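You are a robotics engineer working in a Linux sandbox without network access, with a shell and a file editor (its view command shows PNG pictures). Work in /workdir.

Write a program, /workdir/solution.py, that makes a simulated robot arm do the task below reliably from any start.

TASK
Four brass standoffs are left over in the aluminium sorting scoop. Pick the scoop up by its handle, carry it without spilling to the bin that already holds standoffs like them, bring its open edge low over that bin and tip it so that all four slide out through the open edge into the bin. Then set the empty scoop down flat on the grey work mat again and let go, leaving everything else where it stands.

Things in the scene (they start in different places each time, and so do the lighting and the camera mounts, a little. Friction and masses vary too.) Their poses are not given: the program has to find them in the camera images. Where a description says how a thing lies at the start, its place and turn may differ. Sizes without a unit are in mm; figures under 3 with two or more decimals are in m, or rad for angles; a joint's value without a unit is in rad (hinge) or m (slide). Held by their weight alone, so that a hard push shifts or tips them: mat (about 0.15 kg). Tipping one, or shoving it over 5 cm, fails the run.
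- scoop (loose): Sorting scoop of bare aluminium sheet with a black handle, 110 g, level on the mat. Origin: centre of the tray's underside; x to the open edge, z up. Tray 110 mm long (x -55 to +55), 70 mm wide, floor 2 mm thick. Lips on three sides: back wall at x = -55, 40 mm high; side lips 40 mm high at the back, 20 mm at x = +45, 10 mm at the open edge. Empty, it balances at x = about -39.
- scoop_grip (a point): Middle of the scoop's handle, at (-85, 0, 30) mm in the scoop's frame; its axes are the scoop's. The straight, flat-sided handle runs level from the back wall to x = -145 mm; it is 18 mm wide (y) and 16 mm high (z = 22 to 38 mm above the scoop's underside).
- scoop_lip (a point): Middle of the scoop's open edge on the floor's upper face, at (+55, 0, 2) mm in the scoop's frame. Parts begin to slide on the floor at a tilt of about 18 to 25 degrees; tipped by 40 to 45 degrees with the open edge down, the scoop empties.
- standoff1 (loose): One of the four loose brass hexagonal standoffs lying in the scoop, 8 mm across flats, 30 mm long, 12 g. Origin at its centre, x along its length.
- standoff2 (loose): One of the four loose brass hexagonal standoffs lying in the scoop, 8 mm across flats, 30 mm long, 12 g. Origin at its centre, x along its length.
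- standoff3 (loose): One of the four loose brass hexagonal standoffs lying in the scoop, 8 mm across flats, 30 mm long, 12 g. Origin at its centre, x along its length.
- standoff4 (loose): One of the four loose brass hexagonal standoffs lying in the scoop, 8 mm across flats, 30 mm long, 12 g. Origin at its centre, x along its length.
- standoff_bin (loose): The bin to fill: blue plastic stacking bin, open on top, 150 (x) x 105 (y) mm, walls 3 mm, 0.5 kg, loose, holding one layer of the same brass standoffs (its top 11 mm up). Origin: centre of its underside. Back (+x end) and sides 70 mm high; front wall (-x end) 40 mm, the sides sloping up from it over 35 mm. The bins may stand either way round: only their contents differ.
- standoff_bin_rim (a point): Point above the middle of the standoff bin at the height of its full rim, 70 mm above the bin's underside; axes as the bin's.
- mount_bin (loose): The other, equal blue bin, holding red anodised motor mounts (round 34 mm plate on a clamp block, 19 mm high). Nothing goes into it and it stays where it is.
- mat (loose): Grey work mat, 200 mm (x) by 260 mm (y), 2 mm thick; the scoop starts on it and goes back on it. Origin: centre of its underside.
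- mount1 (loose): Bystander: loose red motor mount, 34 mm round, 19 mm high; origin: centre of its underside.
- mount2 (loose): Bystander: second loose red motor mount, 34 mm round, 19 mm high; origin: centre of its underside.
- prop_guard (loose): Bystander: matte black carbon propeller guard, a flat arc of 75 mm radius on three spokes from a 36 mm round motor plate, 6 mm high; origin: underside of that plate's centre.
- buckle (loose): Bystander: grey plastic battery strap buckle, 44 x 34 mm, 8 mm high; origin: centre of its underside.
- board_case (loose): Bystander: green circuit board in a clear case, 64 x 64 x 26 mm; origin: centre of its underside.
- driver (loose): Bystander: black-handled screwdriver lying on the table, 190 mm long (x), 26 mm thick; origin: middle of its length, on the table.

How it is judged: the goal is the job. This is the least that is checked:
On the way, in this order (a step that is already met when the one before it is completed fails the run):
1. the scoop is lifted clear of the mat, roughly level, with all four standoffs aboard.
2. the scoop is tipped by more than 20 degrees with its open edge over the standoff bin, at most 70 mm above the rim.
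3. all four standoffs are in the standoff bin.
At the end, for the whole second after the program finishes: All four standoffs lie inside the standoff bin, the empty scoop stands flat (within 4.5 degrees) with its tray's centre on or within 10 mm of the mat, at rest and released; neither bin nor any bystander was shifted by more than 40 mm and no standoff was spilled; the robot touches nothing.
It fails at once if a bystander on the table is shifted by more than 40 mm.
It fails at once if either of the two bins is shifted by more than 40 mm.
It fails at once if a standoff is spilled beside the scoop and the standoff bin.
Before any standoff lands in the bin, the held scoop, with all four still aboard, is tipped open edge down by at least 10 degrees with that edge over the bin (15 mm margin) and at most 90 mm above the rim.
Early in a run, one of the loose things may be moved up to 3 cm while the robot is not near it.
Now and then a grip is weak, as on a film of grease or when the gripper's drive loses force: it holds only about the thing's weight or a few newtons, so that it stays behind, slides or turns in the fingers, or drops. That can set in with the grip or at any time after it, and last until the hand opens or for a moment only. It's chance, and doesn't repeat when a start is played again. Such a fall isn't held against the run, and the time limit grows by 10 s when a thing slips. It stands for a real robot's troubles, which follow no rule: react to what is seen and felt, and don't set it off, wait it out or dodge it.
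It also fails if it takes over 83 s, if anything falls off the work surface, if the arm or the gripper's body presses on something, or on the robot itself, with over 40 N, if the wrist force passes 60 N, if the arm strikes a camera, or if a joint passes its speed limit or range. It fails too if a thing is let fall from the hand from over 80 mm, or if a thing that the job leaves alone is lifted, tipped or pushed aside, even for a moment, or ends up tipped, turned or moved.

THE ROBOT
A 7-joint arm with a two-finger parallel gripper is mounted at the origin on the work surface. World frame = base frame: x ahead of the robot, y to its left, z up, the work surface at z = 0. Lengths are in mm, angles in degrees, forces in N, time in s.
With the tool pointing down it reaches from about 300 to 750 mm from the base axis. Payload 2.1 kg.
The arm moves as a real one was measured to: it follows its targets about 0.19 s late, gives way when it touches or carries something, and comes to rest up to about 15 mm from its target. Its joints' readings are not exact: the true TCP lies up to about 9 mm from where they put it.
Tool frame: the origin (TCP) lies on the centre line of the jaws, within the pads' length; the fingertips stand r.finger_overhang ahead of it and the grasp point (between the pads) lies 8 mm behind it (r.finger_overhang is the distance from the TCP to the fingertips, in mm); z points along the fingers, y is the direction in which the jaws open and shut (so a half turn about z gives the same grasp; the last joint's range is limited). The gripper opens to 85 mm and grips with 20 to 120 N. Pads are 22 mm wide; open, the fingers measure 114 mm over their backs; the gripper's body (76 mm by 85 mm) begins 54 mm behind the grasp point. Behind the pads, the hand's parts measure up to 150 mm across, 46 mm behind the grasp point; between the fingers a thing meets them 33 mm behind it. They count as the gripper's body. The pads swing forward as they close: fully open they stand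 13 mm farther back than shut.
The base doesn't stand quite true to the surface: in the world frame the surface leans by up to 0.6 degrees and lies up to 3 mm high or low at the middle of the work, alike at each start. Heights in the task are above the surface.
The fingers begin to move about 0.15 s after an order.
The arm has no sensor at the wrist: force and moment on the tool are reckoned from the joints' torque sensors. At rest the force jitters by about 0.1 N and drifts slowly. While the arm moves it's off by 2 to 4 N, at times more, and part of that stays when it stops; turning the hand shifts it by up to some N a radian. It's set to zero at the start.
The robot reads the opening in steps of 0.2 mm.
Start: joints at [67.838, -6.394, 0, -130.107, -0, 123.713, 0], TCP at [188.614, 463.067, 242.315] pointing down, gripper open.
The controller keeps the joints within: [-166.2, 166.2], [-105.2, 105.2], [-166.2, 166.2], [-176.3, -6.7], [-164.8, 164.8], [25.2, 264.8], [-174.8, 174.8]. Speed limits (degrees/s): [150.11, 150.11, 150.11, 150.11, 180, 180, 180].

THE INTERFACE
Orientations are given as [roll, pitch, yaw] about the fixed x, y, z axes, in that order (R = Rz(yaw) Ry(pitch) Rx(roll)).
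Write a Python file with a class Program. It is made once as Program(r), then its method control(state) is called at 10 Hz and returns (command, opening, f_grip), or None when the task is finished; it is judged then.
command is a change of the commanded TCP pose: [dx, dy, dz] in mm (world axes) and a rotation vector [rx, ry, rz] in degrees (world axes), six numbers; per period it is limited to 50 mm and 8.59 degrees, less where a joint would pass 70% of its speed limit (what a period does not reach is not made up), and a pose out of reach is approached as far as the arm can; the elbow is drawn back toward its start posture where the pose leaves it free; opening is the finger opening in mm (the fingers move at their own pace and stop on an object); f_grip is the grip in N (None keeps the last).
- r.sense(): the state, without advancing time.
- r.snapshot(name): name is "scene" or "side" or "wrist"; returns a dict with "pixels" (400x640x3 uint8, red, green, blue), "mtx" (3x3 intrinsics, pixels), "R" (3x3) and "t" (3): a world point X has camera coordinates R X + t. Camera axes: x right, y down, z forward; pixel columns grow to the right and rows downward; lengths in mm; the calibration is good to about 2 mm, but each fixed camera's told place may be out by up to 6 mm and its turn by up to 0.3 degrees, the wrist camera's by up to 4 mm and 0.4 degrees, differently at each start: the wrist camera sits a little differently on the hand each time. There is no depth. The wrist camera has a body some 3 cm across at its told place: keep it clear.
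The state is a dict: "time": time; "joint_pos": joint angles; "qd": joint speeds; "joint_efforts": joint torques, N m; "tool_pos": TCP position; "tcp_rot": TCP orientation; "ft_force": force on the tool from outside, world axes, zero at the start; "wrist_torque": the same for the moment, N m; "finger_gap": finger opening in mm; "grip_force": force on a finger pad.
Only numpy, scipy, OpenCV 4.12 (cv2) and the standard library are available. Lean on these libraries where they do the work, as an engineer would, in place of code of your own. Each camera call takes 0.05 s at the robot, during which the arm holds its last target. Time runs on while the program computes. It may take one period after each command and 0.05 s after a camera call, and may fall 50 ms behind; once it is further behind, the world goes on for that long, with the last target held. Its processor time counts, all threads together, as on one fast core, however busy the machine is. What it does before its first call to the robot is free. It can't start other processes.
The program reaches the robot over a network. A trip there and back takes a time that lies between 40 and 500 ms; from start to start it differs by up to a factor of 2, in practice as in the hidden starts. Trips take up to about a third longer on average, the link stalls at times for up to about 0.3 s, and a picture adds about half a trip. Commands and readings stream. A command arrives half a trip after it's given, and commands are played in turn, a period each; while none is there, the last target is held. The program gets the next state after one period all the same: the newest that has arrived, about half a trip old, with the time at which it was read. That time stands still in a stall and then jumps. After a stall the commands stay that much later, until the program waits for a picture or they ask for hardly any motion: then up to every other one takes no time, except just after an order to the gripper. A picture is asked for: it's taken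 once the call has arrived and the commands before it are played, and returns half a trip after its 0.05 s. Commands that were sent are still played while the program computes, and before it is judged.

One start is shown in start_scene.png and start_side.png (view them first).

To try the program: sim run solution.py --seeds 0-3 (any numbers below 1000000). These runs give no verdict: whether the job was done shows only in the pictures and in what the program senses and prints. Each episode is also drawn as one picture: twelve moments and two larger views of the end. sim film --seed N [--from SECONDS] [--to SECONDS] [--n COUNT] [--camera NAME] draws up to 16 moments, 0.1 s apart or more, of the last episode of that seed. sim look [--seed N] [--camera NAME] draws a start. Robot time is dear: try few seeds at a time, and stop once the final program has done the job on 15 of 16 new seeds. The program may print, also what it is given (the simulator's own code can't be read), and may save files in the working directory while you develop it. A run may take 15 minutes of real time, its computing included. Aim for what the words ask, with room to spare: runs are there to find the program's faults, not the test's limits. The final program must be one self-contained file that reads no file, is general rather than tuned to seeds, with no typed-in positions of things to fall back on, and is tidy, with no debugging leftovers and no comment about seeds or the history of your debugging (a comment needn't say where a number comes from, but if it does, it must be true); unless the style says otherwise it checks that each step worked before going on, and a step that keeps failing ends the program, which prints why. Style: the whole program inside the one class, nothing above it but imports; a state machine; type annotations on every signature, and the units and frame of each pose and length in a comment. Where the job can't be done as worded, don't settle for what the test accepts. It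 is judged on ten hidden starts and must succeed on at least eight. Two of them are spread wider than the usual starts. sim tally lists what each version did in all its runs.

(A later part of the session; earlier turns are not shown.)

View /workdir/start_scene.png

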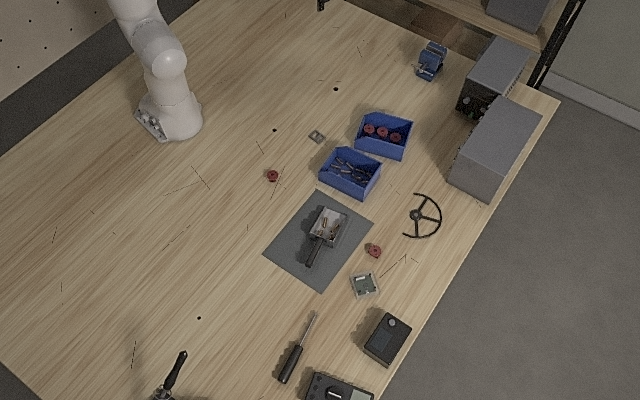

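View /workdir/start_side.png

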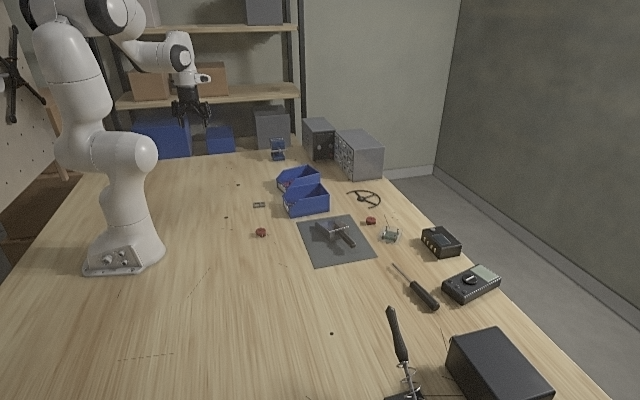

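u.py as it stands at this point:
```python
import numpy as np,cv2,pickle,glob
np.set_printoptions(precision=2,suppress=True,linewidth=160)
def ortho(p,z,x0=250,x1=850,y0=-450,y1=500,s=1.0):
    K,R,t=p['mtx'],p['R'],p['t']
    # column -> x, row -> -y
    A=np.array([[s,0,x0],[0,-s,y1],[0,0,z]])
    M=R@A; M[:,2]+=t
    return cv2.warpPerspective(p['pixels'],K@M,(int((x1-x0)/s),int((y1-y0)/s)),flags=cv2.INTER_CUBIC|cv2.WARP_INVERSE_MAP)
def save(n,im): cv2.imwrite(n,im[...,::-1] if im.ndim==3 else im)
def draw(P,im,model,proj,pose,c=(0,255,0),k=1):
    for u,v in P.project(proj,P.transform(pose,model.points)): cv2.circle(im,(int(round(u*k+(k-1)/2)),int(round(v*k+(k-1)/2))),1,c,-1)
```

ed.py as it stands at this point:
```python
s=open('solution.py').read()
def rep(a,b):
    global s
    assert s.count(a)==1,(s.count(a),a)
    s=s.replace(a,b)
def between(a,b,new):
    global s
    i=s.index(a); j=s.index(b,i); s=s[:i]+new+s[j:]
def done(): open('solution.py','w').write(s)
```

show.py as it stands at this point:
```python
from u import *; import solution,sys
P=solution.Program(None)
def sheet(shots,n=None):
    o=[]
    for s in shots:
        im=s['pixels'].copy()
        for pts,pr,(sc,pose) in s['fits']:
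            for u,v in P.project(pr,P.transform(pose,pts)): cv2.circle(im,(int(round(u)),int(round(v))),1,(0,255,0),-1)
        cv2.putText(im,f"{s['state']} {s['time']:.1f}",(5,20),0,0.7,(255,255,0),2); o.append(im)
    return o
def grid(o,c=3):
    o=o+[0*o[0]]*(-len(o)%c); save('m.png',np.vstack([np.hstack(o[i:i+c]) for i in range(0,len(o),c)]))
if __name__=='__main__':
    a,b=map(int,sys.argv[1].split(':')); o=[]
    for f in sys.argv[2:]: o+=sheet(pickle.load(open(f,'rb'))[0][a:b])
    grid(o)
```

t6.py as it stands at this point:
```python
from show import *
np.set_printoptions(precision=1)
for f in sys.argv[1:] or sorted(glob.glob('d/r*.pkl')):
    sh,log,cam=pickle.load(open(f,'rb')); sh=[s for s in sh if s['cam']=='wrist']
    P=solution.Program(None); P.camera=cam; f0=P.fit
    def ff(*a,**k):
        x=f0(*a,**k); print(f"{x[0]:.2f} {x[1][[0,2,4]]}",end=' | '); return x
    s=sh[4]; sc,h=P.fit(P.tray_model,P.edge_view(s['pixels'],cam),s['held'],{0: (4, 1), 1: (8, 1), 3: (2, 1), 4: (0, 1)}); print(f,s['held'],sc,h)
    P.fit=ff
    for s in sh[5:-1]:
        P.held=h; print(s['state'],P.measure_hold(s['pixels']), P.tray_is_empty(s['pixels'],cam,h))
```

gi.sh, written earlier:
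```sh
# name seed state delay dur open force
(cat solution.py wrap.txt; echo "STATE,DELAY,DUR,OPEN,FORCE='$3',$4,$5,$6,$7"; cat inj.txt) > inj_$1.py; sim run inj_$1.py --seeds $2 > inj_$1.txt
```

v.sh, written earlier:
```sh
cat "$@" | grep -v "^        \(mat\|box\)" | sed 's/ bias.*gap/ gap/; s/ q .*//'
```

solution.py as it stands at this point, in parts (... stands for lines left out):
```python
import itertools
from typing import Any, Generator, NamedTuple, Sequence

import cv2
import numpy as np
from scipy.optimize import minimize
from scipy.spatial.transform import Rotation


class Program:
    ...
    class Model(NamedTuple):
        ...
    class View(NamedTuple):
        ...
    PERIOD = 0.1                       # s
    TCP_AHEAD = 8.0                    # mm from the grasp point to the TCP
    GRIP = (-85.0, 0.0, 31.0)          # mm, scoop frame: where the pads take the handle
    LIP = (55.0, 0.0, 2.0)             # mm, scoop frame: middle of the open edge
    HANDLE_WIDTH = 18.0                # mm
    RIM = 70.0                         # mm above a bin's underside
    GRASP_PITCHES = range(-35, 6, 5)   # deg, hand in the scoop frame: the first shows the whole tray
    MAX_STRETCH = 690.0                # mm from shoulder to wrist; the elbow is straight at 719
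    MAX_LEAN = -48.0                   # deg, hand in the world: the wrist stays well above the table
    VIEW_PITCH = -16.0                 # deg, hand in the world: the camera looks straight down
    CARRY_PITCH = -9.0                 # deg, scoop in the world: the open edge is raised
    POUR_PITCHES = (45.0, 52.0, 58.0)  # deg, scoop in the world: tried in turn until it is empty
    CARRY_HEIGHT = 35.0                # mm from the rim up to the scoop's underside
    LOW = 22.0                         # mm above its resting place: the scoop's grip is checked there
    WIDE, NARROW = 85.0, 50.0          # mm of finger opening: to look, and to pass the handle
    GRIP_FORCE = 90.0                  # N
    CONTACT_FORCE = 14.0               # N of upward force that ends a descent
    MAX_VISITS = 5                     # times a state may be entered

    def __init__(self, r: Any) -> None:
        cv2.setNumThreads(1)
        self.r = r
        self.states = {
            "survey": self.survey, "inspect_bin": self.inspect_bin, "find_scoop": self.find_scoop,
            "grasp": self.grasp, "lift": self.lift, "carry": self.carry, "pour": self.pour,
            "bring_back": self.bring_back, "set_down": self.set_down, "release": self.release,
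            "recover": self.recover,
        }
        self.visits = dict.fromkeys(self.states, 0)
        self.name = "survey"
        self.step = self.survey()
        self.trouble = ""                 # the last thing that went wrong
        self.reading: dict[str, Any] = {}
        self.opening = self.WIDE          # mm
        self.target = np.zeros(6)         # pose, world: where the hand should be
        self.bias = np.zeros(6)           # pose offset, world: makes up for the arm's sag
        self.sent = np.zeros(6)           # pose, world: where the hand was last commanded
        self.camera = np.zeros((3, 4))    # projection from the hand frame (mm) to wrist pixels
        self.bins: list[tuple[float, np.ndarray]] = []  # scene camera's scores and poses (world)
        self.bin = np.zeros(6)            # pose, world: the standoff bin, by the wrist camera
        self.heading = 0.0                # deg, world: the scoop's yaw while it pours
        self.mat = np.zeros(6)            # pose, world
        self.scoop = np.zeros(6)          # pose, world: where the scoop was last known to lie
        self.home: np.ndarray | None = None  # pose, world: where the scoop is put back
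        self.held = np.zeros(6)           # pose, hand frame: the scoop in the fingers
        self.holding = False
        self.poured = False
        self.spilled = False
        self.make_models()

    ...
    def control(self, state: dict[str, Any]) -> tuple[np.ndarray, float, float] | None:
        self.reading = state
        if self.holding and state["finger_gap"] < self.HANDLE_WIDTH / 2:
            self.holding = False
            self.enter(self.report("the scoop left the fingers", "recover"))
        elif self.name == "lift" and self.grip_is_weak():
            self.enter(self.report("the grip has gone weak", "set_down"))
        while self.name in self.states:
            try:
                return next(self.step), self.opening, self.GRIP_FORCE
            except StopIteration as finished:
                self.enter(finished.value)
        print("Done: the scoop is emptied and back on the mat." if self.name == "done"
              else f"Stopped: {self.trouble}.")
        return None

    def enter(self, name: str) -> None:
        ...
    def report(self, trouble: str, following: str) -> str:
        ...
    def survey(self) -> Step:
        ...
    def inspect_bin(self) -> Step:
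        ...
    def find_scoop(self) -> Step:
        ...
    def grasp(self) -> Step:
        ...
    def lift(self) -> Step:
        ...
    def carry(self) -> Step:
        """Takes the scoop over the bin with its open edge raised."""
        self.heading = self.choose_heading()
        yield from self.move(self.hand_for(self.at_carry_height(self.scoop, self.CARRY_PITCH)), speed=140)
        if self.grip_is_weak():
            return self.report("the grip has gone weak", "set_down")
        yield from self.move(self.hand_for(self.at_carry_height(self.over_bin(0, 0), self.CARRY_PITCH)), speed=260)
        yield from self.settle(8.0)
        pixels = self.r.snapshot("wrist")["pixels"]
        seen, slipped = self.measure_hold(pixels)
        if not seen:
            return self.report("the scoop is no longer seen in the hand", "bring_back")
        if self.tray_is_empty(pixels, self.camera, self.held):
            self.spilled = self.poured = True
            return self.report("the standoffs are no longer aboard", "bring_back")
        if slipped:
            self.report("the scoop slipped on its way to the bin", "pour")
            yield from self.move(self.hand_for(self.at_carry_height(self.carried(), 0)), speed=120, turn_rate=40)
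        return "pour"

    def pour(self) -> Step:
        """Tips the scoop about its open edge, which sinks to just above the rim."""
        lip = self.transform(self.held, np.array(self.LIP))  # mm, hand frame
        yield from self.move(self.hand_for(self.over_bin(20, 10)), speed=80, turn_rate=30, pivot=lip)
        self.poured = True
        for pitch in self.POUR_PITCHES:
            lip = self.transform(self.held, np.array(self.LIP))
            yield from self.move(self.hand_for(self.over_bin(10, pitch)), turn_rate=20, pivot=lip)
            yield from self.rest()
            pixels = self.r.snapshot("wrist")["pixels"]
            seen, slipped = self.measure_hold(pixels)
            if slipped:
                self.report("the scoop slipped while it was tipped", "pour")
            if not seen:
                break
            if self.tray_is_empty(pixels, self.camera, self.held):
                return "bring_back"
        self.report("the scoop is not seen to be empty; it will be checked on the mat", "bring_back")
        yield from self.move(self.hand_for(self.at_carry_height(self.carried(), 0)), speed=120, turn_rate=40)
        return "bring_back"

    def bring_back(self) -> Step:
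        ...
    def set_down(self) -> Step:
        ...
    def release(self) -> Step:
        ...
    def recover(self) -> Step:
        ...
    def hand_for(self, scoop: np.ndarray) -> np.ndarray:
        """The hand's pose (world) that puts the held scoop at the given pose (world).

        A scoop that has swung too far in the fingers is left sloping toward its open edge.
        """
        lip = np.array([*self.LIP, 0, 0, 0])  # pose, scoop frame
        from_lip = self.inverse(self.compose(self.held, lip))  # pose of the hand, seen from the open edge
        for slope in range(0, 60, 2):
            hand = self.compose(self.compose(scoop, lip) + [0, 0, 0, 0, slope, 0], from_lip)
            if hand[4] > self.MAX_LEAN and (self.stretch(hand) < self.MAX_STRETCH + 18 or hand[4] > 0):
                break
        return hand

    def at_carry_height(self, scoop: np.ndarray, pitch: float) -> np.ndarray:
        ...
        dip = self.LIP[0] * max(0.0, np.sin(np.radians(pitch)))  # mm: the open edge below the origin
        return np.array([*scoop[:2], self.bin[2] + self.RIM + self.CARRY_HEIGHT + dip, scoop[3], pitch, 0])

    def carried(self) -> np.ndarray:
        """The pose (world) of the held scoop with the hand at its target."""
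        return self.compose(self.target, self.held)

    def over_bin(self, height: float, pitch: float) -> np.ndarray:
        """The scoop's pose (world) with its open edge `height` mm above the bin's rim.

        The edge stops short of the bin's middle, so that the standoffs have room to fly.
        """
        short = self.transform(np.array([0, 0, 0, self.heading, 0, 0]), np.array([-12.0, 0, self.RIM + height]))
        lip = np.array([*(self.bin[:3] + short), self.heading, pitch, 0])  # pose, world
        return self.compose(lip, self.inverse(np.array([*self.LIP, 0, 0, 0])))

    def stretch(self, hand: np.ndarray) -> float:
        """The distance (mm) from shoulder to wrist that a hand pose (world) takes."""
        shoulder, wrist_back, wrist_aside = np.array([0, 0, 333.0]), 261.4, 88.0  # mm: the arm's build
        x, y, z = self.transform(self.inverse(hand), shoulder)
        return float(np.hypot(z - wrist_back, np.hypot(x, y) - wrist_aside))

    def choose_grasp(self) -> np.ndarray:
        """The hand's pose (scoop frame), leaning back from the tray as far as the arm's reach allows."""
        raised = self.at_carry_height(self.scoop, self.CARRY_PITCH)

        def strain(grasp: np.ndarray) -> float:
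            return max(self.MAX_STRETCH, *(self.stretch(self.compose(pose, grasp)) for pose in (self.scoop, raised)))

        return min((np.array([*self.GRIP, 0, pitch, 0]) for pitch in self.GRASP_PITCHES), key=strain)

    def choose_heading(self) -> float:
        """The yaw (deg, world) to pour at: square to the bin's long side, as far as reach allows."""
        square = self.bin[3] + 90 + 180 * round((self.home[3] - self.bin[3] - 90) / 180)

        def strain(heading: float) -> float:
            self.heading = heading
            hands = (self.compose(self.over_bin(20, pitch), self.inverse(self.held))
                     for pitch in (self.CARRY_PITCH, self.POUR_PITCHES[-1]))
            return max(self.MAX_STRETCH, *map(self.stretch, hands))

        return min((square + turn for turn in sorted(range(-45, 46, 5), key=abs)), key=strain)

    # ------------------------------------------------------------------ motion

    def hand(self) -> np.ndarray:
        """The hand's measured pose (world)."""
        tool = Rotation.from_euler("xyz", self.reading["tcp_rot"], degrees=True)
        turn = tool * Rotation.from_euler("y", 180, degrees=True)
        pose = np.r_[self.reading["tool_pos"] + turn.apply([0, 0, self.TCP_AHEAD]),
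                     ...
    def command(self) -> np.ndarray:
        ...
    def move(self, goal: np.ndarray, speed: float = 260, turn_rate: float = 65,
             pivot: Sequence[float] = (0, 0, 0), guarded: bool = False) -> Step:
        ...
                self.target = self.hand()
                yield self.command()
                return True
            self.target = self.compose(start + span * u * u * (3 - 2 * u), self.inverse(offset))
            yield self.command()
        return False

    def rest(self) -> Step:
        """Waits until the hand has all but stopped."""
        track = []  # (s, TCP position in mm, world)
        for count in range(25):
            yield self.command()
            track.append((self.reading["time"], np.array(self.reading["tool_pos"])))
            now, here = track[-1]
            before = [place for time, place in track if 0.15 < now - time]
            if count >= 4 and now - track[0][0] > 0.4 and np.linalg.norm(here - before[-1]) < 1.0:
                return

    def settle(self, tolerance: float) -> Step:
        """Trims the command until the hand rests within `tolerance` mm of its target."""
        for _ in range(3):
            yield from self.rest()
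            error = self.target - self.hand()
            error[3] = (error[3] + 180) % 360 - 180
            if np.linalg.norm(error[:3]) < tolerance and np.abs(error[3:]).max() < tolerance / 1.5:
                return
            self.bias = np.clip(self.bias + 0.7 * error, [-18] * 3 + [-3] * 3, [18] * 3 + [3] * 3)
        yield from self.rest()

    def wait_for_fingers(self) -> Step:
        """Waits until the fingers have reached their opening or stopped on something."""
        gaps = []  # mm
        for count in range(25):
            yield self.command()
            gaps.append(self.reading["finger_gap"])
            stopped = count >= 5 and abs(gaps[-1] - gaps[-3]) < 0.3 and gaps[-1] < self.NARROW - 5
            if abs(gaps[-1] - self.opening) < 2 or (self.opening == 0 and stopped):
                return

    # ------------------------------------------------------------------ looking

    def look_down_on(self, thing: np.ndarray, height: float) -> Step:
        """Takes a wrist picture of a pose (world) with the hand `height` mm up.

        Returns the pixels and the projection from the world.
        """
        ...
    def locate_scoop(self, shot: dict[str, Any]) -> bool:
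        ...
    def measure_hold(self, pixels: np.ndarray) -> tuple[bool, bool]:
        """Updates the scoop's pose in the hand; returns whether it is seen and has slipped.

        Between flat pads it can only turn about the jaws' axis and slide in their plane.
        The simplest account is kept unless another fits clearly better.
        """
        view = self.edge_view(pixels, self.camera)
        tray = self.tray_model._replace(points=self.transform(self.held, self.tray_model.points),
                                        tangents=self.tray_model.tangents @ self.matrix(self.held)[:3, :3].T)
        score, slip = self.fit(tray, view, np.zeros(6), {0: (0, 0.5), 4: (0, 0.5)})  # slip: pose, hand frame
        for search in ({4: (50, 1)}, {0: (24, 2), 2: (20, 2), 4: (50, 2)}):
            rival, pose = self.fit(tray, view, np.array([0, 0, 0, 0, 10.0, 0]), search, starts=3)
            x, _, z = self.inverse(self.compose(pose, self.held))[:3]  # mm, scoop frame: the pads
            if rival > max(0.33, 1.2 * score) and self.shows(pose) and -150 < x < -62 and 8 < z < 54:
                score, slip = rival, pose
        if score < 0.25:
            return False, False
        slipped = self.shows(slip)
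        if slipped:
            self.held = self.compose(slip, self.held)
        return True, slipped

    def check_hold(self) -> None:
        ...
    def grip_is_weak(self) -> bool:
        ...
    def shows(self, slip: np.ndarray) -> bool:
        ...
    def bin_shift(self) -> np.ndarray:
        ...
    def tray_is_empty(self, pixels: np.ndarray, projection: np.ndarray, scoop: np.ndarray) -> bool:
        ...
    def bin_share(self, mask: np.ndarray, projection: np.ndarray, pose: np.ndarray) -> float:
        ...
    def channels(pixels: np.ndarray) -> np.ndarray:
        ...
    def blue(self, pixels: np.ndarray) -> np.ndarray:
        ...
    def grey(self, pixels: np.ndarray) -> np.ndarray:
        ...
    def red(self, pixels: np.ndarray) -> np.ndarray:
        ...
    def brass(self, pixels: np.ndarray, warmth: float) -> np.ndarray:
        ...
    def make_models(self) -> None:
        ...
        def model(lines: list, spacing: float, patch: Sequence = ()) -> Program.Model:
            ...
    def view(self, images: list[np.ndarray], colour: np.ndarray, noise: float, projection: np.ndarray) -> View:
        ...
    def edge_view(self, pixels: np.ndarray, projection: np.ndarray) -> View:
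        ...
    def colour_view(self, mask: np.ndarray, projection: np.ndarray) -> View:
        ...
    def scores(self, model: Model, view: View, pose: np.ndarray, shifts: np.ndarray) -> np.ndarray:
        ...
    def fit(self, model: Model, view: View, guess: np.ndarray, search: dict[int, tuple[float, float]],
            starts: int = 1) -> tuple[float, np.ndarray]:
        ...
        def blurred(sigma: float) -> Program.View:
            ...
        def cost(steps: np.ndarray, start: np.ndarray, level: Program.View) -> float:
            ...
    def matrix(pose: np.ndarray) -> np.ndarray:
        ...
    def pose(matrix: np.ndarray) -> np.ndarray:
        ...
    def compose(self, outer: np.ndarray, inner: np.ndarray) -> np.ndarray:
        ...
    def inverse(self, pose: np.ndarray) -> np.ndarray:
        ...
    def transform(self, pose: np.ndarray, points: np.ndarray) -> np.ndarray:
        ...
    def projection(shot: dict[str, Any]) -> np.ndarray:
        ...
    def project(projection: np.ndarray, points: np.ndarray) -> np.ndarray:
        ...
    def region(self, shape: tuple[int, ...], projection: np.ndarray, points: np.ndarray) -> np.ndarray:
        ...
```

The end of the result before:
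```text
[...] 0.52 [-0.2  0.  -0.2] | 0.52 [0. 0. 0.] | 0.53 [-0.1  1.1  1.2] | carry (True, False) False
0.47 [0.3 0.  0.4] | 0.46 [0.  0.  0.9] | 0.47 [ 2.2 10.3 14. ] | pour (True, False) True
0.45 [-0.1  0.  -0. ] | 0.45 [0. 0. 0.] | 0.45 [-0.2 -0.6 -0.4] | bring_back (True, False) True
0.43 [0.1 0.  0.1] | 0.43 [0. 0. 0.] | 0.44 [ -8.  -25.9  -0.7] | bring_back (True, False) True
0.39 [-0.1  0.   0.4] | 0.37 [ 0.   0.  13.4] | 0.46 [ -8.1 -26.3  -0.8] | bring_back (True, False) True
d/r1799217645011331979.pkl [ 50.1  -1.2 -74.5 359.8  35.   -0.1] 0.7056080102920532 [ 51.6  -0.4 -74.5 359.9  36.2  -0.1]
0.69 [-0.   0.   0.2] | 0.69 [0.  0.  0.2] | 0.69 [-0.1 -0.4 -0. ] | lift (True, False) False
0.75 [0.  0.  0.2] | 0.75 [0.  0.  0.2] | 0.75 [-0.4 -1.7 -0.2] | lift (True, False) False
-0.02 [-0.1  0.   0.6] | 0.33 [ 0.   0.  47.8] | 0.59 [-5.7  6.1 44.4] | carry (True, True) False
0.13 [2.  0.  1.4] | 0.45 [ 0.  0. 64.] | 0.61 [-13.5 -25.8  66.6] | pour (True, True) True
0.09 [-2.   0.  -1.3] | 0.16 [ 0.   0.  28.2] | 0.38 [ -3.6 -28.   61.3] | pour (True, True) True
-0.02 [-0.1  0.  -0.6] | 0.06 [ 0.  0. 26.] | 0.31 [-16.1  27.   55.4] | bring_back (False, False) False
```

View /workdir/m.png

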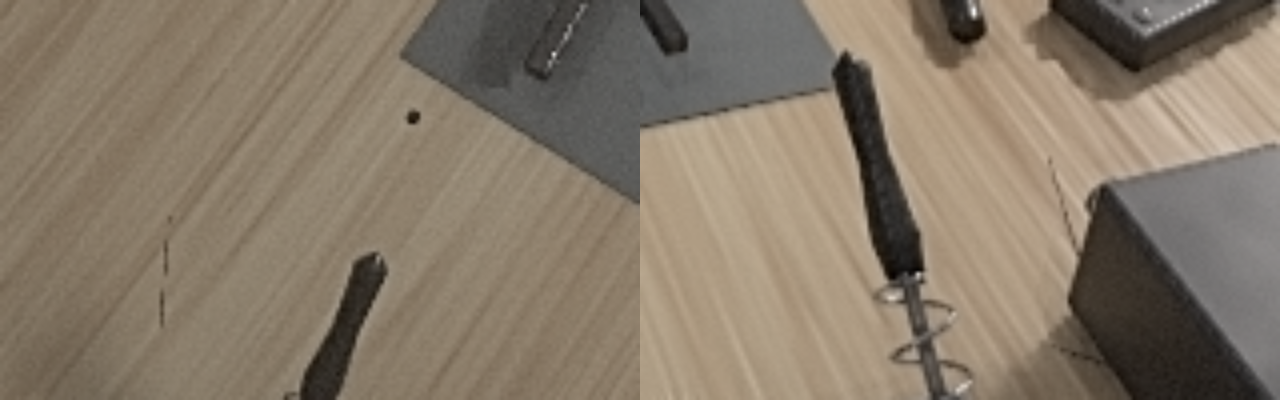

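```bash
cd /workdir; python3 - <<'E'
from u import *; import solution
P=solution.Program(None)
d=pickle.load(open(sorted(glob.glob('d/p*.pkl'))[1],'rb'))
def tri(a,b):
    X=cv2.triangulatePoints(P.projection(d['scene']),P.projection(d['side']),np.array(a,float)[:,None],np.array(b,float)[:,None])[:,0]; return X[:3]/X[3]
print('iron tip',tri((100+373/4,300+256/4),(340+(845-640)/4,280+56/4)))
print('iron collar',tri((100+318/4,400),(340+(900-640)/4,280+265/4)))
for f in sorted(glob.glob('old/r*.pkl')):
    sh,log,cam=pickle.load(open(f,'rb')); best=[]
    tip=tri((100+373/4,300+256/4),(340+(845-640)/4,280+56/4))
    for st,n,t in log:
        P.reading=st; h=P.hand(); pts=P.transform(h,np.array([[0,0,z] for z in range(0,345,20)],float))
        best.append(np.linalg.norm(pts-tip,axis=1).min())
    print(round(min(best)),sh[5]['hand'])
E
```

```text
iron tip [ 553.79 -538.19  156.76]
iron collar [ 555.43 -609.88   96.08]
212 [ 622.12 -287.19   88.1   104.89  -15.09    0.3 ]
203 [ 432.35 -292.79   83.08   75.87  -34.24    0.28]
91 [ 526.55 -339.87   86.15   94.58  -33.96   -0.21]
172 [ 549.17 -243.57   89.3    97.42  -33.97   -0.18]
193 [ 568.87 -216.73   88.09   85.56  -34.23   -0.37]
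116 [ 528.44 -312.83   83.21  103.75  -33.93   -0.13]
88 [ 547.71 -383.91   87.44   88.43  -23.78    0.08]
198 [ 456.3  -298.31   90.33   67.68  -34.67    1.25]
123 [489.69 -39.72 213.25  90.13 -17.16   0.81]
186 [ 538.45 -231.19   86.32  105.94  -33.92   -0.1 ]
221 [ 624.48 -210.32   84.96   98.12  -33.71    0.15]
```

```bash
cd /workdir; python3 - <<'E'
from ed import *
rep("    MAX_LEAN =","    SOFT_WALL = -455.0                 # mm, world y: a low wrist keeps off the bench's fixed equipment\n    MAX_LEAN =")
rep("(self.stretch(hand) < self.MAX_STRETCH + 18 or hand[4] > 0)","(self.strain(hand) < 18 or hand[4] > 0)")
between("    def stretch(","    # ------------------------------------------------------------------ motion",'''    def strain(self, hand: np.ndarray) -> float:
        """By how many mm a hand pose (world) takes the wrist beyond easy reach or the soft wall."""
        shoulder, wrist_back, wrist_aside = np.array([0, 0, 333.0]), 261.4, 88.0  # mm: the arm's build
        x, y, z = self.transform(self.inverse(hand), shoulder)  # mm, hand frame
        stretch = np.hypot(z - wrist_back, np.hypot(x, y) - wrist_aside)
        beyond = self.SOFT_WALL - self.transform(hand, np.array([0, 0, wrist_back]))[1] if hand[2] < 80 else 0
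        return max(0.0, stretch - self.MAX_STRETCH, beyond)

    def choose_grasp(self) -> np.ndarray:
        """The hand's pose (scoop frame), leaning back from the tray as far as there is room."""
        places = self.scoop, self.at_carry_height(self.scoop, self.CARRY_PITCH)  # poses, world
        return min((np.array([*self.GRIP, 0, pitch, 0]) for pitch in self.GRASP_PITCHES),
                   key=lambda grasp: max(self.strain(self.compose(place, grasp)) for place in places))

    def choose_heading(self) -> float:
        """The yaw (deg, world) to pour at: square to the bin's long side, as far as reach allows."""
        square = self.bin[3] + 90 + 180 * round((self.home[3] - self.bin[3] - 90) / 180)

        def worst_strain(heading: float) -> float:
            return max(self.strain(self.compose(self.over_bin(heading, 20, pitch), self.inverse(self.held)))
                       for pitch in (self.CARRY_PITCH, self.POUR_PITCHES[-1]))

        return min((square + turn for turn in sorted(range(-45, 46, 5), key=abs)), key=worst_strain)

''')
between("    def over_bin(","    def strain(",'''    def over_bin(self, heading: float, height: float, pitch: float) -> np.ndarray:
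        """The scoop's pose (world) with its open edge `height` mm above the bin's rim.

        The edge stops short of the bin's middle, so that the standoffs have room to fly.
        """
        short = self.transform(np.array([0, 0, 0, heading, 0, 0]), np.array([-12.0, 0, self.RIM + height]))
        lip = np.array([*(self.bin[:3] + short), heading, pitch, 0])  # pose, world
        return self.compose(lip, self.inverse(np.array([*self.LIP, 0, 0, 0])))

''')
rep("        yield from self.move(self.hand_for(self.at_carry_height(self.over_bin(0, 0), self.CARRY_PITCH)), speed=260)\n",
"        hover = self.at_carry_height(self.over_bin(self.heading, 0, 0), self.CARRY_PITCH)  # pose, world\n        yield from self.move(self.hand_for(hover))\n")
rep("self.over_bin(20, 10)","self.over_bin(self.heading, 20, 10)")
rep("self.over_bin(10, pitch)","self.over_bin(self.heading, 10, pitch)")
done()
E
mv d/r* old/; sh gi.sh a 1 lift 0 999 17.95 20 & sh gi.sh b 6 bring_back 14 999 17.95 20 & sh gi.sh c 7 bring_back 30 6 40 20 &  sh gi.sh d 9 pour 25 999 17.95 20 & wait; sh v.sh inj_[a-d].txt | grep -v "   inj"
```

```text
seed 1: ran (54.53 s, 0.68 s of it while the program computed)
  peaks (forces smoothed over 0.04 s; joint_speed as a share of its limit): {'wrist_N': 2.41, 'joint_speed': 0.27}
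  printed:
    d/r1799218194953506581.pkl
    0.1 -> inspect_bin gap 85.491 0.0
        bin 0.97 [563.7 316.8   9.2  22.2   0.    0. ]
    5.0 -> find_scoop gap 85.077 0.0
        scoop 0.78 [ 601.9 -207.1   -2.5  105.3    0.     0. ]
    8.6 -> grasp gap 85.077 0.0
        scoop 0.74 [ 603.5 -206.    -1.   105.3    0.     0. ]
        tray 0.47 [ 75.6   3.6 -53.3 359.6  15.1  -0.1]
    15.3 -> lift gap 16.352999999999998 87.89332151412964
    INJECT 15.3333
    15.9 s, lift: the grip has gone weak
    15.9 -> set_down gap 18.009 5.411847084760666
    17.1 -> release gap 18.009 2.3441171273589134
        scoop 0.69 [ 599.8 -207.6   -0.3  105.5    0.     0. ]
    19.3 -> grasp gap 85.077 0.0
        scoop 0.72 [ 599.8 -207.9   -0.7  105.5    0.     0. ]
        tray 0.46 [ 75.5   3.3 -52.8  -0.3  16.1   0. ]
    27.6 -> lift gap 16.56 87.56224751472473
        hold 0.44 [0.  0.  0.8] | 0.44 [0.  0.  0.8] | 0.44 [0.  0.  0.8]
    29.2 -> carry gap 16.56 87.65419363975525
        hold 0.50 [-0.1  0.   0.4] | 0.50 [0.  0.  0.5] | 0.50 [-0.2 -0.4  0.2]
    34.7 -> pour gap 16.56 87.6553738117218
        hold 0.45 [0.5 0.  0.5] | 0.44 [0.  0.  9.6] | 0.48 [ 1.4  7.6 13.1]
    39.4 -> bring_back gap 16.352999999999998 93.64321947097778
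    45.0 -> set_down gap 16.352999999999998 93.65536093711853
        hold 0.35 [0.2 0.  0.1] | 0.33 [0.  0.  9.5] | 0.36 [ -6.  -20.    2.1]
        hold 0.37 [0.2 0.  0.3] | 0.36 [0.  0.  9.6] | 0.41 [ -6.  -19.5   2.2]
    50.6 -> release gap 16.352999999999998 93.81101131439209
        scoop 0.67 [ 597.9 -205.1   -1.   105.3    0.     0. ]
    52.8 -> done gap 85.077 0.0
    Done: the scoop is emptied and back on the mat.
seed 1 drawn, picture: /workdir/pics/film_21_1.png
1 run
seed 6: ran (46.63 s, 0.5 s of it while the program computed)
  peaks (forces smoothed over 0.04 s; joint_speed as a share of its limit): {'wrist_N': 2.66, 'joint_speed': 0.24}
  printed:
    d/r1799218195551395627.pkl
    0.0 -> inspect_bin gap 85.491 0.0
        bin 0.95 [522.4 231.9  10.8   7.5   0.    0. ]
    5.0 -> find_scoop gap 85.077 0.0
        scoop 0.83 [ 537.  -160.9    1.1   98.     0.     0. ]
    8.5 -> grasp gap 85.077 0.0
        scoop 0.75 [ 536.7 -160.1   -0.3   98.3    0.     0. ]
        tray 0.70 [ 51.3  -0.4 -74.5 359.8  36.4  -0.1]
    15.6 -> lift gap 16.352999999999998 87.77039051055908
        hold 0.70 [-0.  0.  0.] | 0.70 [0. 0. 0.] | 0.70 [-0.1 -0.2 -0. ]
    17.4 -> carry gap 16.352999999999998 87.80281662940979
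        hold 0.72 [-0.1  0.  -0. ] | 0.72 [0. 0. 0.] | 0.72 [-0.1  0.1 -0. ]
    22.8 -> pour gap 16.352999999999998 87.78690218925476
        hold 0.63 [-0.2  0.   0.7] | 0.63 [0.  0.  0.8] | 0.63 [-0.1  0.1  0.7]
    27.6 -> bring_back gap 16.352999999999998 89.43536639213562
    INJECT 29.375
    32.3 -> set_down gap 18.009 2.7951528131961823
        hold 0.11 [-0.2  0.   2. ] | 0.42 [ 0.   0.  39.3] | 0.52 [-4.6 -6.1 35.3]
    32.3 s, set_down: the scoop has slipped in the fingers
        hold 0.07 [-2.  0.  2.] | 0.50 [ 0.   0.  10.4] | 0.67 [ -0.4 -25.1  28.6]
    34.6 s, set_down: the scoop has slipped in the fingers
    42.6 -> release gap 18.009 1.617942564189434
        scoop 0.71 [ 540.  -182.3   -3.5   97.9    0.     0. ]
    44.9 -> done gap 84.87 0.0
    Done: the scoop is emptied and back on the mat.
seed 6 drawn, picture: /workdir/pics/film_24_6.png
1 run
seed 7: ran (56.98 s, 0.98 s of it while the program computed)
  peaks (forces smoothed over 0.04 s; joint_speed as a share of its limit): {'wrist_N': 2.29, 'joint_speed': 0.42}
  printed:
    d/r1799218195128744425.pkl
    0.0 -> inspect_bin gap 85.491 0.0
        bin 0.98 [500.8 376.    9.2   2.6   0.    0. ]
    4.9 -> find_scoop gap 85.077 0.0
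        scoop 0.79 [ 489.8 -220.4   -0.8   68.     0.     0. ]
    9.1 -> grasp gap 85.077 0.0
        scoop 0.75 [ 488.7 -216.4   -2.7   67.3    0.     0. ]
        tray 0.72 [ 52.6   2.1 -75.4 360.1  36.2  -0. ]
    15.8 -> lift gap 16.56 87.66244769096375
        hold 0.71 [-0.   0.   0.1] | 0.71 [0.  0.  0.2] | 0.71 [0.  0.1 0.2]
    17.3 -> carry gap 16.56 87.79573917388916
        hold 0.71 [0.  0.  0.2] | 0.71 [0.  0.  0.2] | 0.72 [-0.3 -0.9 -0. ]
    23.6 -> pour gap 16.56 87.79324293136597
        hold 0.64 [0.  0.  0.9] | 0.64 [0.  0.  0.8] | 0.64 [0.  0.  0.9]
    28.3 -> bring_back gap 16.352999999999998 92.65285134315491
    INJECT 31.6917
    32.9 s, bring_back: the scoop left the fingers
    32.9 -> recover gap 0.0 0.0
    34.5 -> find_scoop gap 85.077 0.0
        scoop 0.81 [ 444.3 -196.3   -1.4  101.4    0.     0. ]
    36.1 -> grasp gap 85.077 0.0
        scoop 0.71 [ 444.  -193.5   -2.2  101.3    0.     0. ]
        tray 0.66 [ 50.2   2.  -75.8 359.9  36.9  -0.1]
    44.1 -> lift gap 16.352999999999998 87.73895144462585
        hold 0.68 [-0.  0.  0.] | 0.68 [0. 0. 0.] | 0.68 [-0.4 -1.3 -0.3]
    45.8 -> bring_back gap 16.352999999999998 87.64340043067932
    48.8 -> set_down gap 16.352999999999998 87.69253492355347
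        hold 0.69 [-0.1  0.   0.1] | 0.69 [0.  0.  0.1] | 0.71 [-0.9 -2.6 -0.5]
        hold 0.68 [-0.1  0.  -0. ] | 0.68 [0. 0. 0.] | 0.68 [-0.9 -2.6 -0.5]
    53.2 -> release gap 16.352999999999998 87.75331377983093
        scoop 0.74 [ 488.5 -215.3   -3.    67.6    0.     0. ]
    55.2 -> done gap 84.87 0.0
    Done: the scoop is emptied and back on the mat.
seed 7 drawn, picture: /workdir/pics/film_23_7.png
1 run
seed 9: ran (41.88 s, 0.68 s of it while the program computed)
  peaks (forces smoothed over 0.04 s; joint_speed as a share of its limit): {'wrist_N': 2.29, 'joint_speed': 0.27}
  printed:
    d/r1799218195605389484.pkl
    0.0 -> inspect_bin gap 85.491 0.0
        bin 1.00 [699.7 107.9   7.2  16.6   0.    0. ]
    5.2 -> find_scoop gap 85.077 0.0
        scoop 0.80 [ 513.  -151.5   -1.5  106.7    0.     0. ]
    8.0 -> grasp gap 85.077 0.0
        scoop 0.67 [ 511.7 -150.3   -2.8  107.     0.     0. ]
        tray 0.63 [ 50.6  -0.6 -74.6  -0.3  35.6  -0.1]
    14.8 -> lift gap 16.56 87.79357194900513
        hold 0.63 [-0.   0.   0.1] | 0.63 [0.  0.  0.1] | 0.63 [0.1 0.6 0.2]
    16.4 -> carry gap 16.56 87.73440599441528
        hold 0.65 [-0.   0.   0.1] | 0.65 [0.  0.  0.1] | 0.65 [0.2 0.7 0.3]
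    21.3 -> pour gap 16.56 87.73916959762573
    INJECT 24.0583
        hold 0.16 [-1.6  0.   2. ] | 0.57 [ 0.  0. 13.] | 0.57 [-0.2 -0.6 12.9]
    26.1 s, pour: the scoop slipped while it was tipped
    26.1 -> bring_back gap 18.009 2.1221892535686493
    30.4 -> set_down gap 18.009 2.668582499027252
        hold 0.06 [ 2.  0. -2.] | 0.50 [ 0.   0.  21.5] | 0.53 [-2.3 -5.5 20.7]
    30.4 s, set_down: the scoop has slipped in the fingers
        hold 0.52 [-0.4  0.  -0.2] | 0.52 [ 0.  0. -0.] | 0.54 [-2.  -4.8 -0.7]
    37.9 -> release gap 18.009 1.9464915990829468
        scoop 0.65 [ 509.6 -143.8   -4.3  107.     0.     0. ]
    40.1 -> done gap 83.42099999999999 0.0
    Done: the scoop is emptied and back on the mat.
seed 9 drawn, picture: /workdir/pics/film_22_9.png
1 run
```

```bash
cd /workdir; python3 - <<'E'
from show import *
o=[]
for f,a in (('d/r1799218195551395627.pkl',-4),('d/r1799218195605389484.pkl',-4),('d/r1799218195128744425.pkl',-8)):
    sh=[s for s in pickle.load(open(f,'rb'))[0] if s['cam']=='wrist']
    for s in sh: s['fits']=s['fits'][-1:]
    o+=sheet(sh[a:][:4])
grid([cv2.resize(i,None,fx=.75,fy=.75,interpolation=cv2.INTER_AREA) for i in o],4)
E
sim film --seed 6 --from 32 --to 46 --n 16 --camera side
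```

View /workdir/m.png

View /workdir/pics/part_4_6.png

```text
picture: /workdir/pics/part_4_6.png
```

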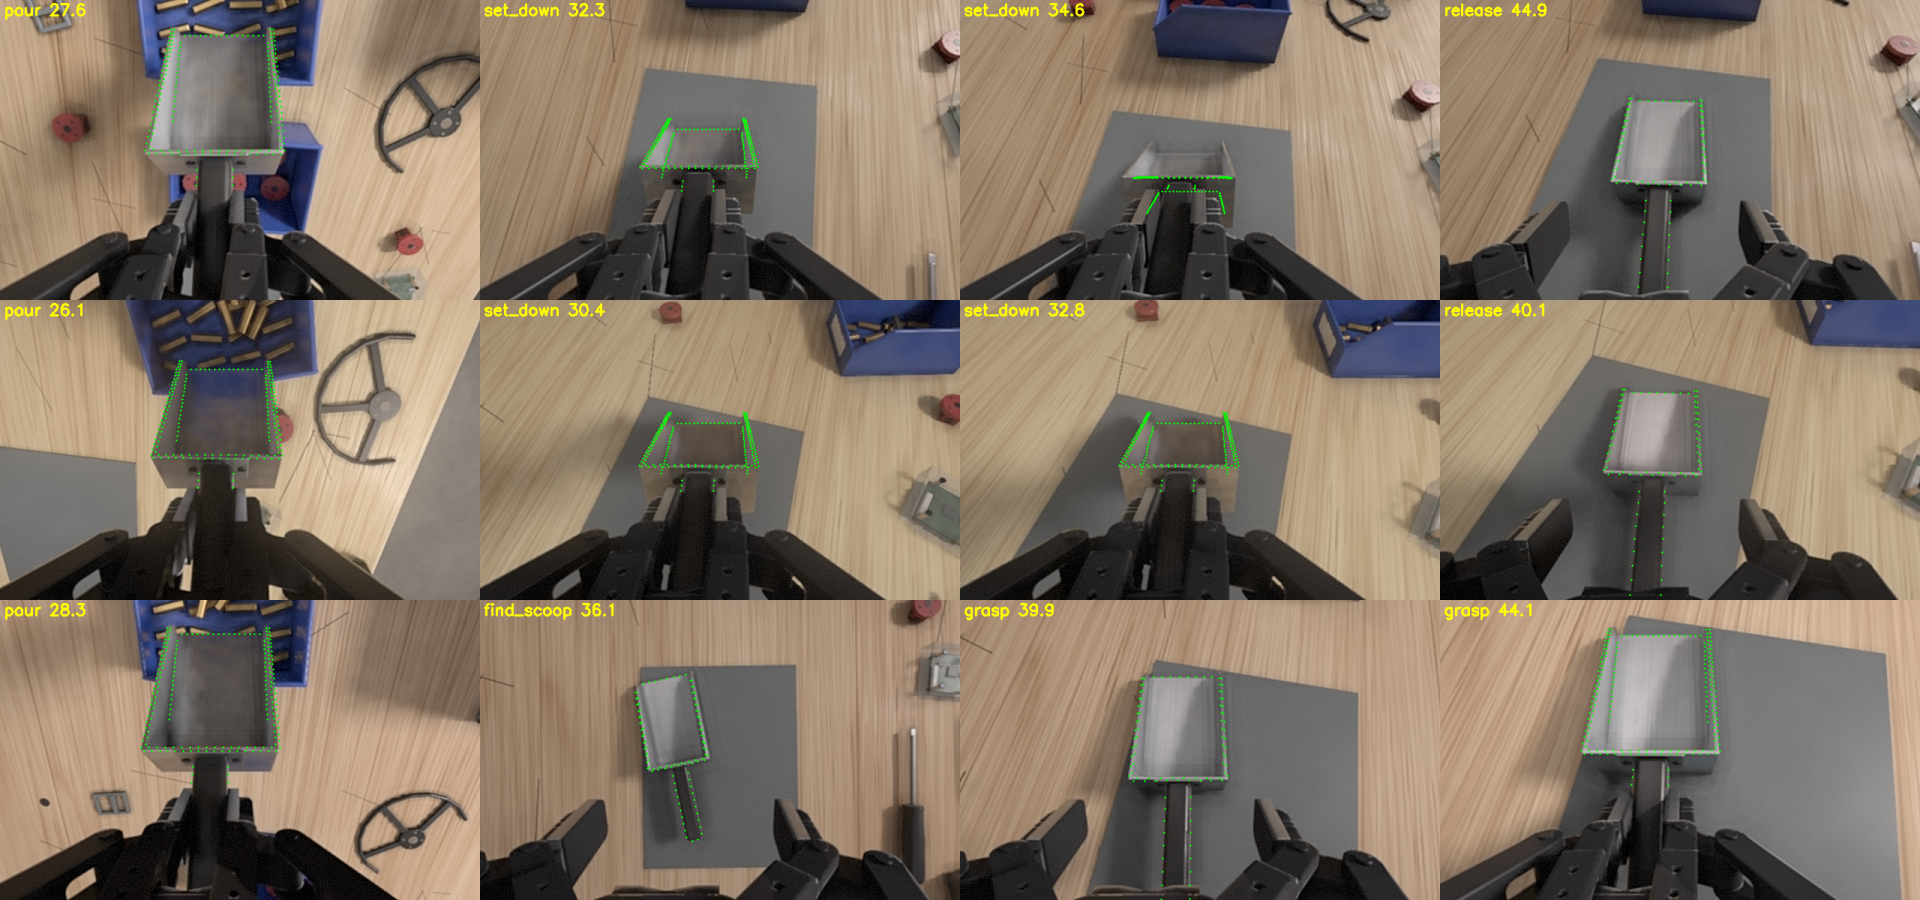

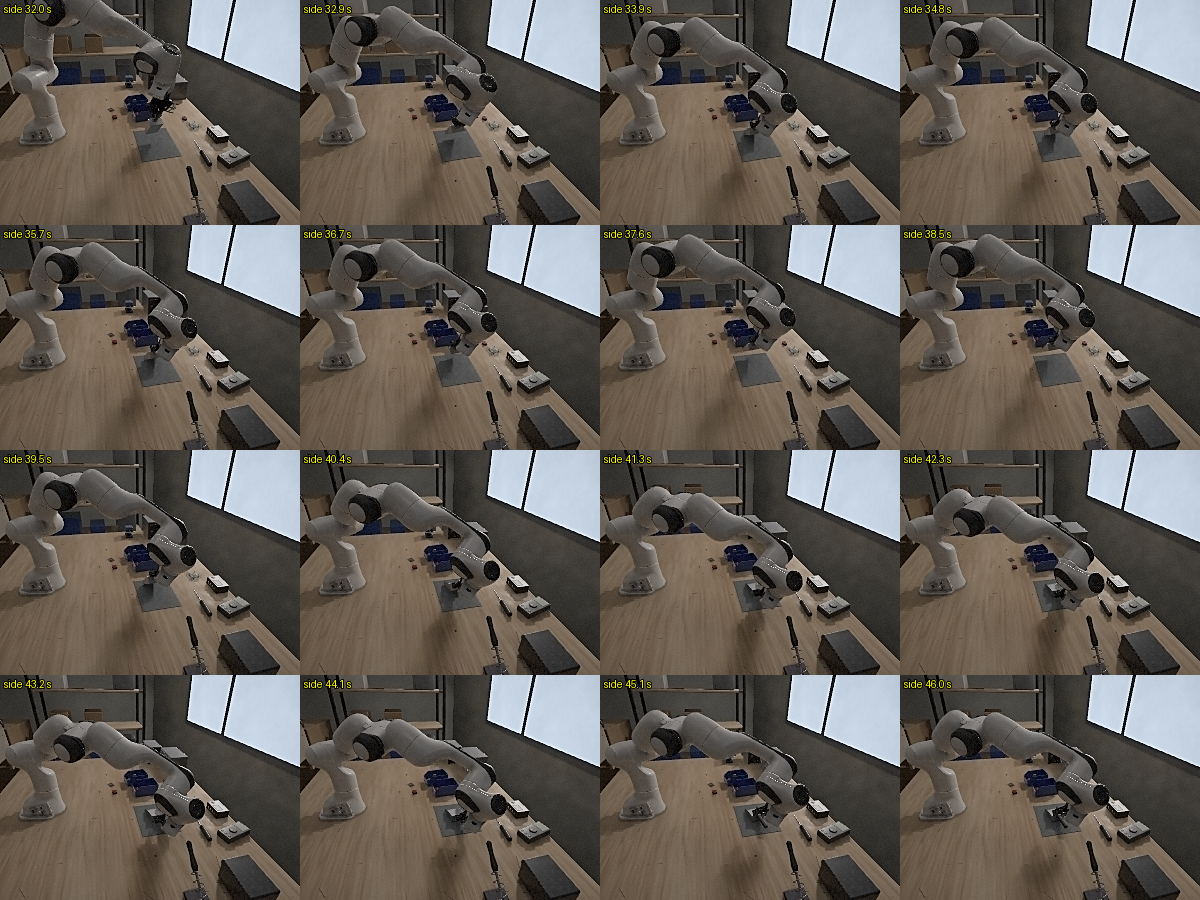

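```bash
cd /workdir; python3 - <<'E'
from ed import *
rep('''        for search in ({4: (50, 1)}, {0: (24, 2), 2: (20, 2), 4: (50, 2)}):
            rival, pose = self.fit(tray, view, np.array([0, 0, 0, 0, 10.0, 0]), search, starts=3)
''','''        midway = np.array([0, 0, 0, 0, 36 - self.held[4], 0])  # pose, hand frame: half way to the palm's stop
        for search in ({4: (42, 1)}, {0: (24, 2), 2: (20, 2), 4: (42, 2)}):
            rival, pose = self.fit(tray, view, midway, search, starts=3)
''')
rep("LOW = 22.0 ","LOW = 30.0 ")
between("    def rest(self)","    def settle",'''    def is_steady(self, key: str, tolerance: float) -> bool:
        """Whether a reading has lately changed by less than `tolerance` mm, by the robot's own clock."""
        earlier = [past for past in self.history if self.reading["time"] - past["time"] > 0.15]
        return bool(earlier) and np.linalg.norm(np.subtract(self.reading[key], earlier[-1][key])) < tolerance

    def rest(self) -> Step:
        """Waits until the hand has all but stopped."""
        start = self.reading["time"]
        for count in range(25):
            yield self.command()
            if count >= 4 and self.reading["time"] > start + 0.45 and self.is_steady("tool_pos", 1.0):
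                return

''')
between("        gaps = []  # mm","    # ------------------------------------------------------------------ looking",'''        for _ in range(25):
            yield self.command()
            gap = self.reading["finger_gap"]  # mm
            stopped = self.opening == 0 and gap < self.NARROW - 5 and self.is_steady("finger_gap", 0.5)
            if stopped or abs(gap - self.opening) < 2:
                return

''')
rep("        self.reading = state\n","        self.reading = state\n        self.history.append(state)\n")
rep("        self.reading: dict[str, Any] = {}\n","        self.reading: dict[str, Any] = {}\n        self.history: deque[dict[str, Any]] = deque(maxlen=12)\n")
rep("import itertools\n","import itertools\nfrom collections import deque\n")
done()
w=open('inj.txt').read()
w=w.replace("        o=super().control(st)\n","        real=st\n        if FORCE==21 and s.phase==1: st=dict(st,grip_force=88.)\n        o=super().control(st); st=real\n")
open('inj.txt','w').write(w)
E
python3 t6.py d/r1799218195551395627.pkl | tail -3
mv d/r* old/; sh gi.sh a 1 lift 0 999 17.95 21 & sh gi.sh b 0 lift 0 999 17.95 21 & sh gi.sh c 4 pour 40 6 40 20 &  wait; sh v.sh inj_[a-c].txt | grep -v "   inj"
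```

```text
0.63 [-0.2  0.   0.7] | 0.63 [0.  0.  0.8] | 0.63 [-0.1  0.3  0.8] | pour (True, False) True
0.11 [-0.2  0.   2. ] | 0.42 [ 0.   0.  39.3] | 0.52 [-4.5 -6.  35.3] | set_down (True, True) True
0.04 [ 0.2  0.  -2. ] | 0.07 [ 0.   0.  18.5] | 0.56 [-7.7 -6.1 44.1] | set_down (True, True) True
seed 1: stopped at 20.83 s: the arm or the gripper's body pressed on something with over 40 N (gripper body on scoop_c4) (20.83 s, 0.35 s of it while the program computed)
  peaks (forces smoothed over 0.04 s; joint_speed as a share of its limit): {'wrist_N': 11.63, 'joint_speed': 0.2}
  printed:
    d/r1799218473866589732.pkl
    0.1 -> inspect_bin gap 85.491 0.0
        bin 0.98 [563.7 316.9   9.1  22.2   0.    0. ]
    5.0 -> find_scoop gap 85.077 0.0
        scoop 0.77 [ 601.8 -206.8   -3.5  105.4    0.     0. ]
    8.6 -> grasp gap 85.077 0.0
        scoop 0.73 [ 603.6 -206.2   -0.7  105.4    0.     0. ]
        tray 0.48 [ 75.7   3.6 -53.3 359.7  14.9  -0.1]
    15.3 -> lift gap 16.352999999999998 87.8911828994751
    INJECT 15.3417
        hold 0.34 [0.5 0.  2. ] | 0.40 [0.  0.  6.2] | 0.42 [ -7.9 -28.    2.5]
    16.9 -> carry gap 18.009 88.0
seed 1 drawn, picture: /workdir/pics/film_27_1.png
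1 run
seed 0: ran (57.63 s, 0.73 s of it while the program computed)
  peaks (forces smoothed over 0.04 s; joint_speed as a share of its limit): {'wrist_N': 2.24, 'joint_speed': 0.26}
  printed:
    d/r1799218474050656194.pkl
    0.0 -> inspect_bin gap 85.491 0.0
        bin 1.01 [496.2 179.3   7.8  22.5   0.    0. ]
    5.0 -> find_scoop gap 85.077 0.0
        scoop 0.77 [ 518.3 -257.1   -1.3   95.     0.     0. ]
    8.5 -> grasp gap 85.077 0.0
        scoop 0.73 [ 518.7 -254.7   -2.2   95.3    0.     0. ]
        tray 0.71 [ 63.3  -0.6 -64.9 359.9  26.3  -0.1]
    15.2 -> lift gap 16.56 87.84915804862976
    INJECT 15.2083
        hold 0.45 [-1.7  0.   2. ] | 0.56 [0.  0.  6.9] | 0.59 [0.5 3.2 7.3]
    16.9 s, lift: the scoop slipped as it was lifted
    16.9 -> set_down gap 18.009 88.0
    19.4 -> release gap 18.009 88.0
        scoop 0.73 [ 517.5 -255.7   -2.6   95.5    0.     0. ]
    21.7 -> grasp gap 85.077 0.0
        scoop 0.74 [ 517.3 -255.    -3.2   95.6    0.     0. ]
        tray 0.61 [ 65.9  -0.1 -64.2   0.2  25.6   0.1]
    30.3 -> lift gap 16.56 87.7348780632019
        hold 0.62 [ 0.1  0.  -0.8] | 0.62 [ 0.   0.  -0.8] | 0.63 [0.7 2.8 0.9]
    32.0 -> carry gap 16.56 87.79419422149658
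        hold 0.63 [-0.   0.  -0.1] | 0.62 [ 0.   0.  -0.7] | 0.63 [0.3 1.2 0.4]
    37.2 -> pour gap 16.56 87.79893279075623
        hold 0.59 [-0.1  0.   1. ] | 0.59 [0.  0.  1.1] | 0.62 [0.6 2.9 1.7]
    41.8 -> bring_back gap 16.56 93.4557831287384
    46.9 -> set_down gap 16.56 93.49687814712524
        hold 0.64 [-0.2  0.   1. ] | 0.63 [0.  0.  1.1] | 0.68 [0.8 3.6 2. ]
        hold 0.63 [-0.1  0.   1. ] | 0.63 [0. 0. 1.] | 0.65 [-0.7  3.2  1.1]
    53.4 -> release gap 16.56 93.67621064186096
        scoop 0.75 [ 518.1 -255.5   -2.    95.3    0.     0. ]
    55.8 -> done gap 84.87 0.0
    Done: the scoop is emptied and back on the mat.
seed 0 drawn, picture: /workdir/pics/film_26_0.png
1 run
seed 4: ran (52.5 s, 1.22 s of it while the program computed)
  peaks (forces smoothed over 0.04 s; joint_speed as a share of its limit): {'wrist_N': 2.31, 'joint_speed': 0.4}
  printed:
    d/r1799218474086673276.pkl
    0.0 -> inspect_bin gap 85.491 0.0
        bin 1.00 [419.5  46.6   1.6  11.7   0.    0. ]
    5.1 -> find_scoop gap 85.077 0.0
        scoop 0.79 [ 506.2 -232.2   -4.6  104.4    0.     0. ]
    8.1 -> grasp gap 85.077 0.0
        scoop 0.68 [ 505.6 -229.6   -6.   104.5    0.     0. ]
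        tray 0.61 [ 57.4   1.1 -70.1 360.3  31.1  -0.1]
    14.8 -> lift gap 16.767 87.74011373519897
        hold 0.59 [0.  0.  0.1] | 0.59 [0.  0.  0.1] | 0.59 [0.1 0.2 0.1]
    16.5 -> carry gap 16.767 87.57766485214233
        hold 0.74 [-0.   0.  -0.1] | 0.74 [ 0.   0.  -0.1] | 0.74 [-0.1 -0.2 -0.2]
    20.9 -> pour gap 16.767 87.60815620422363
    INJECT 25.3333
        hold 0.02 [-2.  0.  2.] | 0.19 [ 0.  0. 16.] | 0.41 [ 20.6 -28.   15.3]
    25.6 s, pour: the scoop slipped while it was tipped
    25.6 -> bring_back gap 16.56 94.69269275665283
    26.9 s, bring_back: the scoop left the fingers
    26.9 -> recover gap 1.656 0.0
    28.6 -> find_scoop gap 85.077 0.0
        scoop 0.43 [439.6  69.3  -5.2 197.6   0.    0. ]
        scoop 0.71 [416.8  41.2  29.7 100.7  30.4  -1.3]
    30.3 -> grasp gap 85.077 0.0
        scoop 0.76 [418.7  40.8  32.4 100.6  28.6  -0.4]
        tray 0.60 [ 52.9   3.6 -74.6  -1.8  34.6   0.1]
    37.5 -> lift gap 16.974 87.15618968009949
        hold 0.58 [0.  0.  0.1] | 0.58 [0.  0.  0.1] | 0.58 [0.2 0.6 0.3]
    39.2 -> bring_back gap 16.974 87.17930316925049
    43.2 -> set_down gap 16.974 87.19357252120972
        hold 0.56 [-0.8  0.  -0.3] | 0.55 [0.  0.  0.1] | 0.56 [-0.7  0.8 -0.2]
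        hold 0.52 [-1.   0.  -0.5] | 0.51 [ 0.  0. -0.] | 0.52 [-0.8  0.8 -0.2]
    48.3 -> release gap 16.974 87.21734046936035
        scoop 0.70 [ 506.2 -233.4   -5.6  104.1    0.     0. ]
    50.8 -> done gap 85.077 0.0
    Done: the scoop is emptied and back on the mat.
seed 4 drawn, picture: /workdir/pics/film_25_4.png
1 run
```

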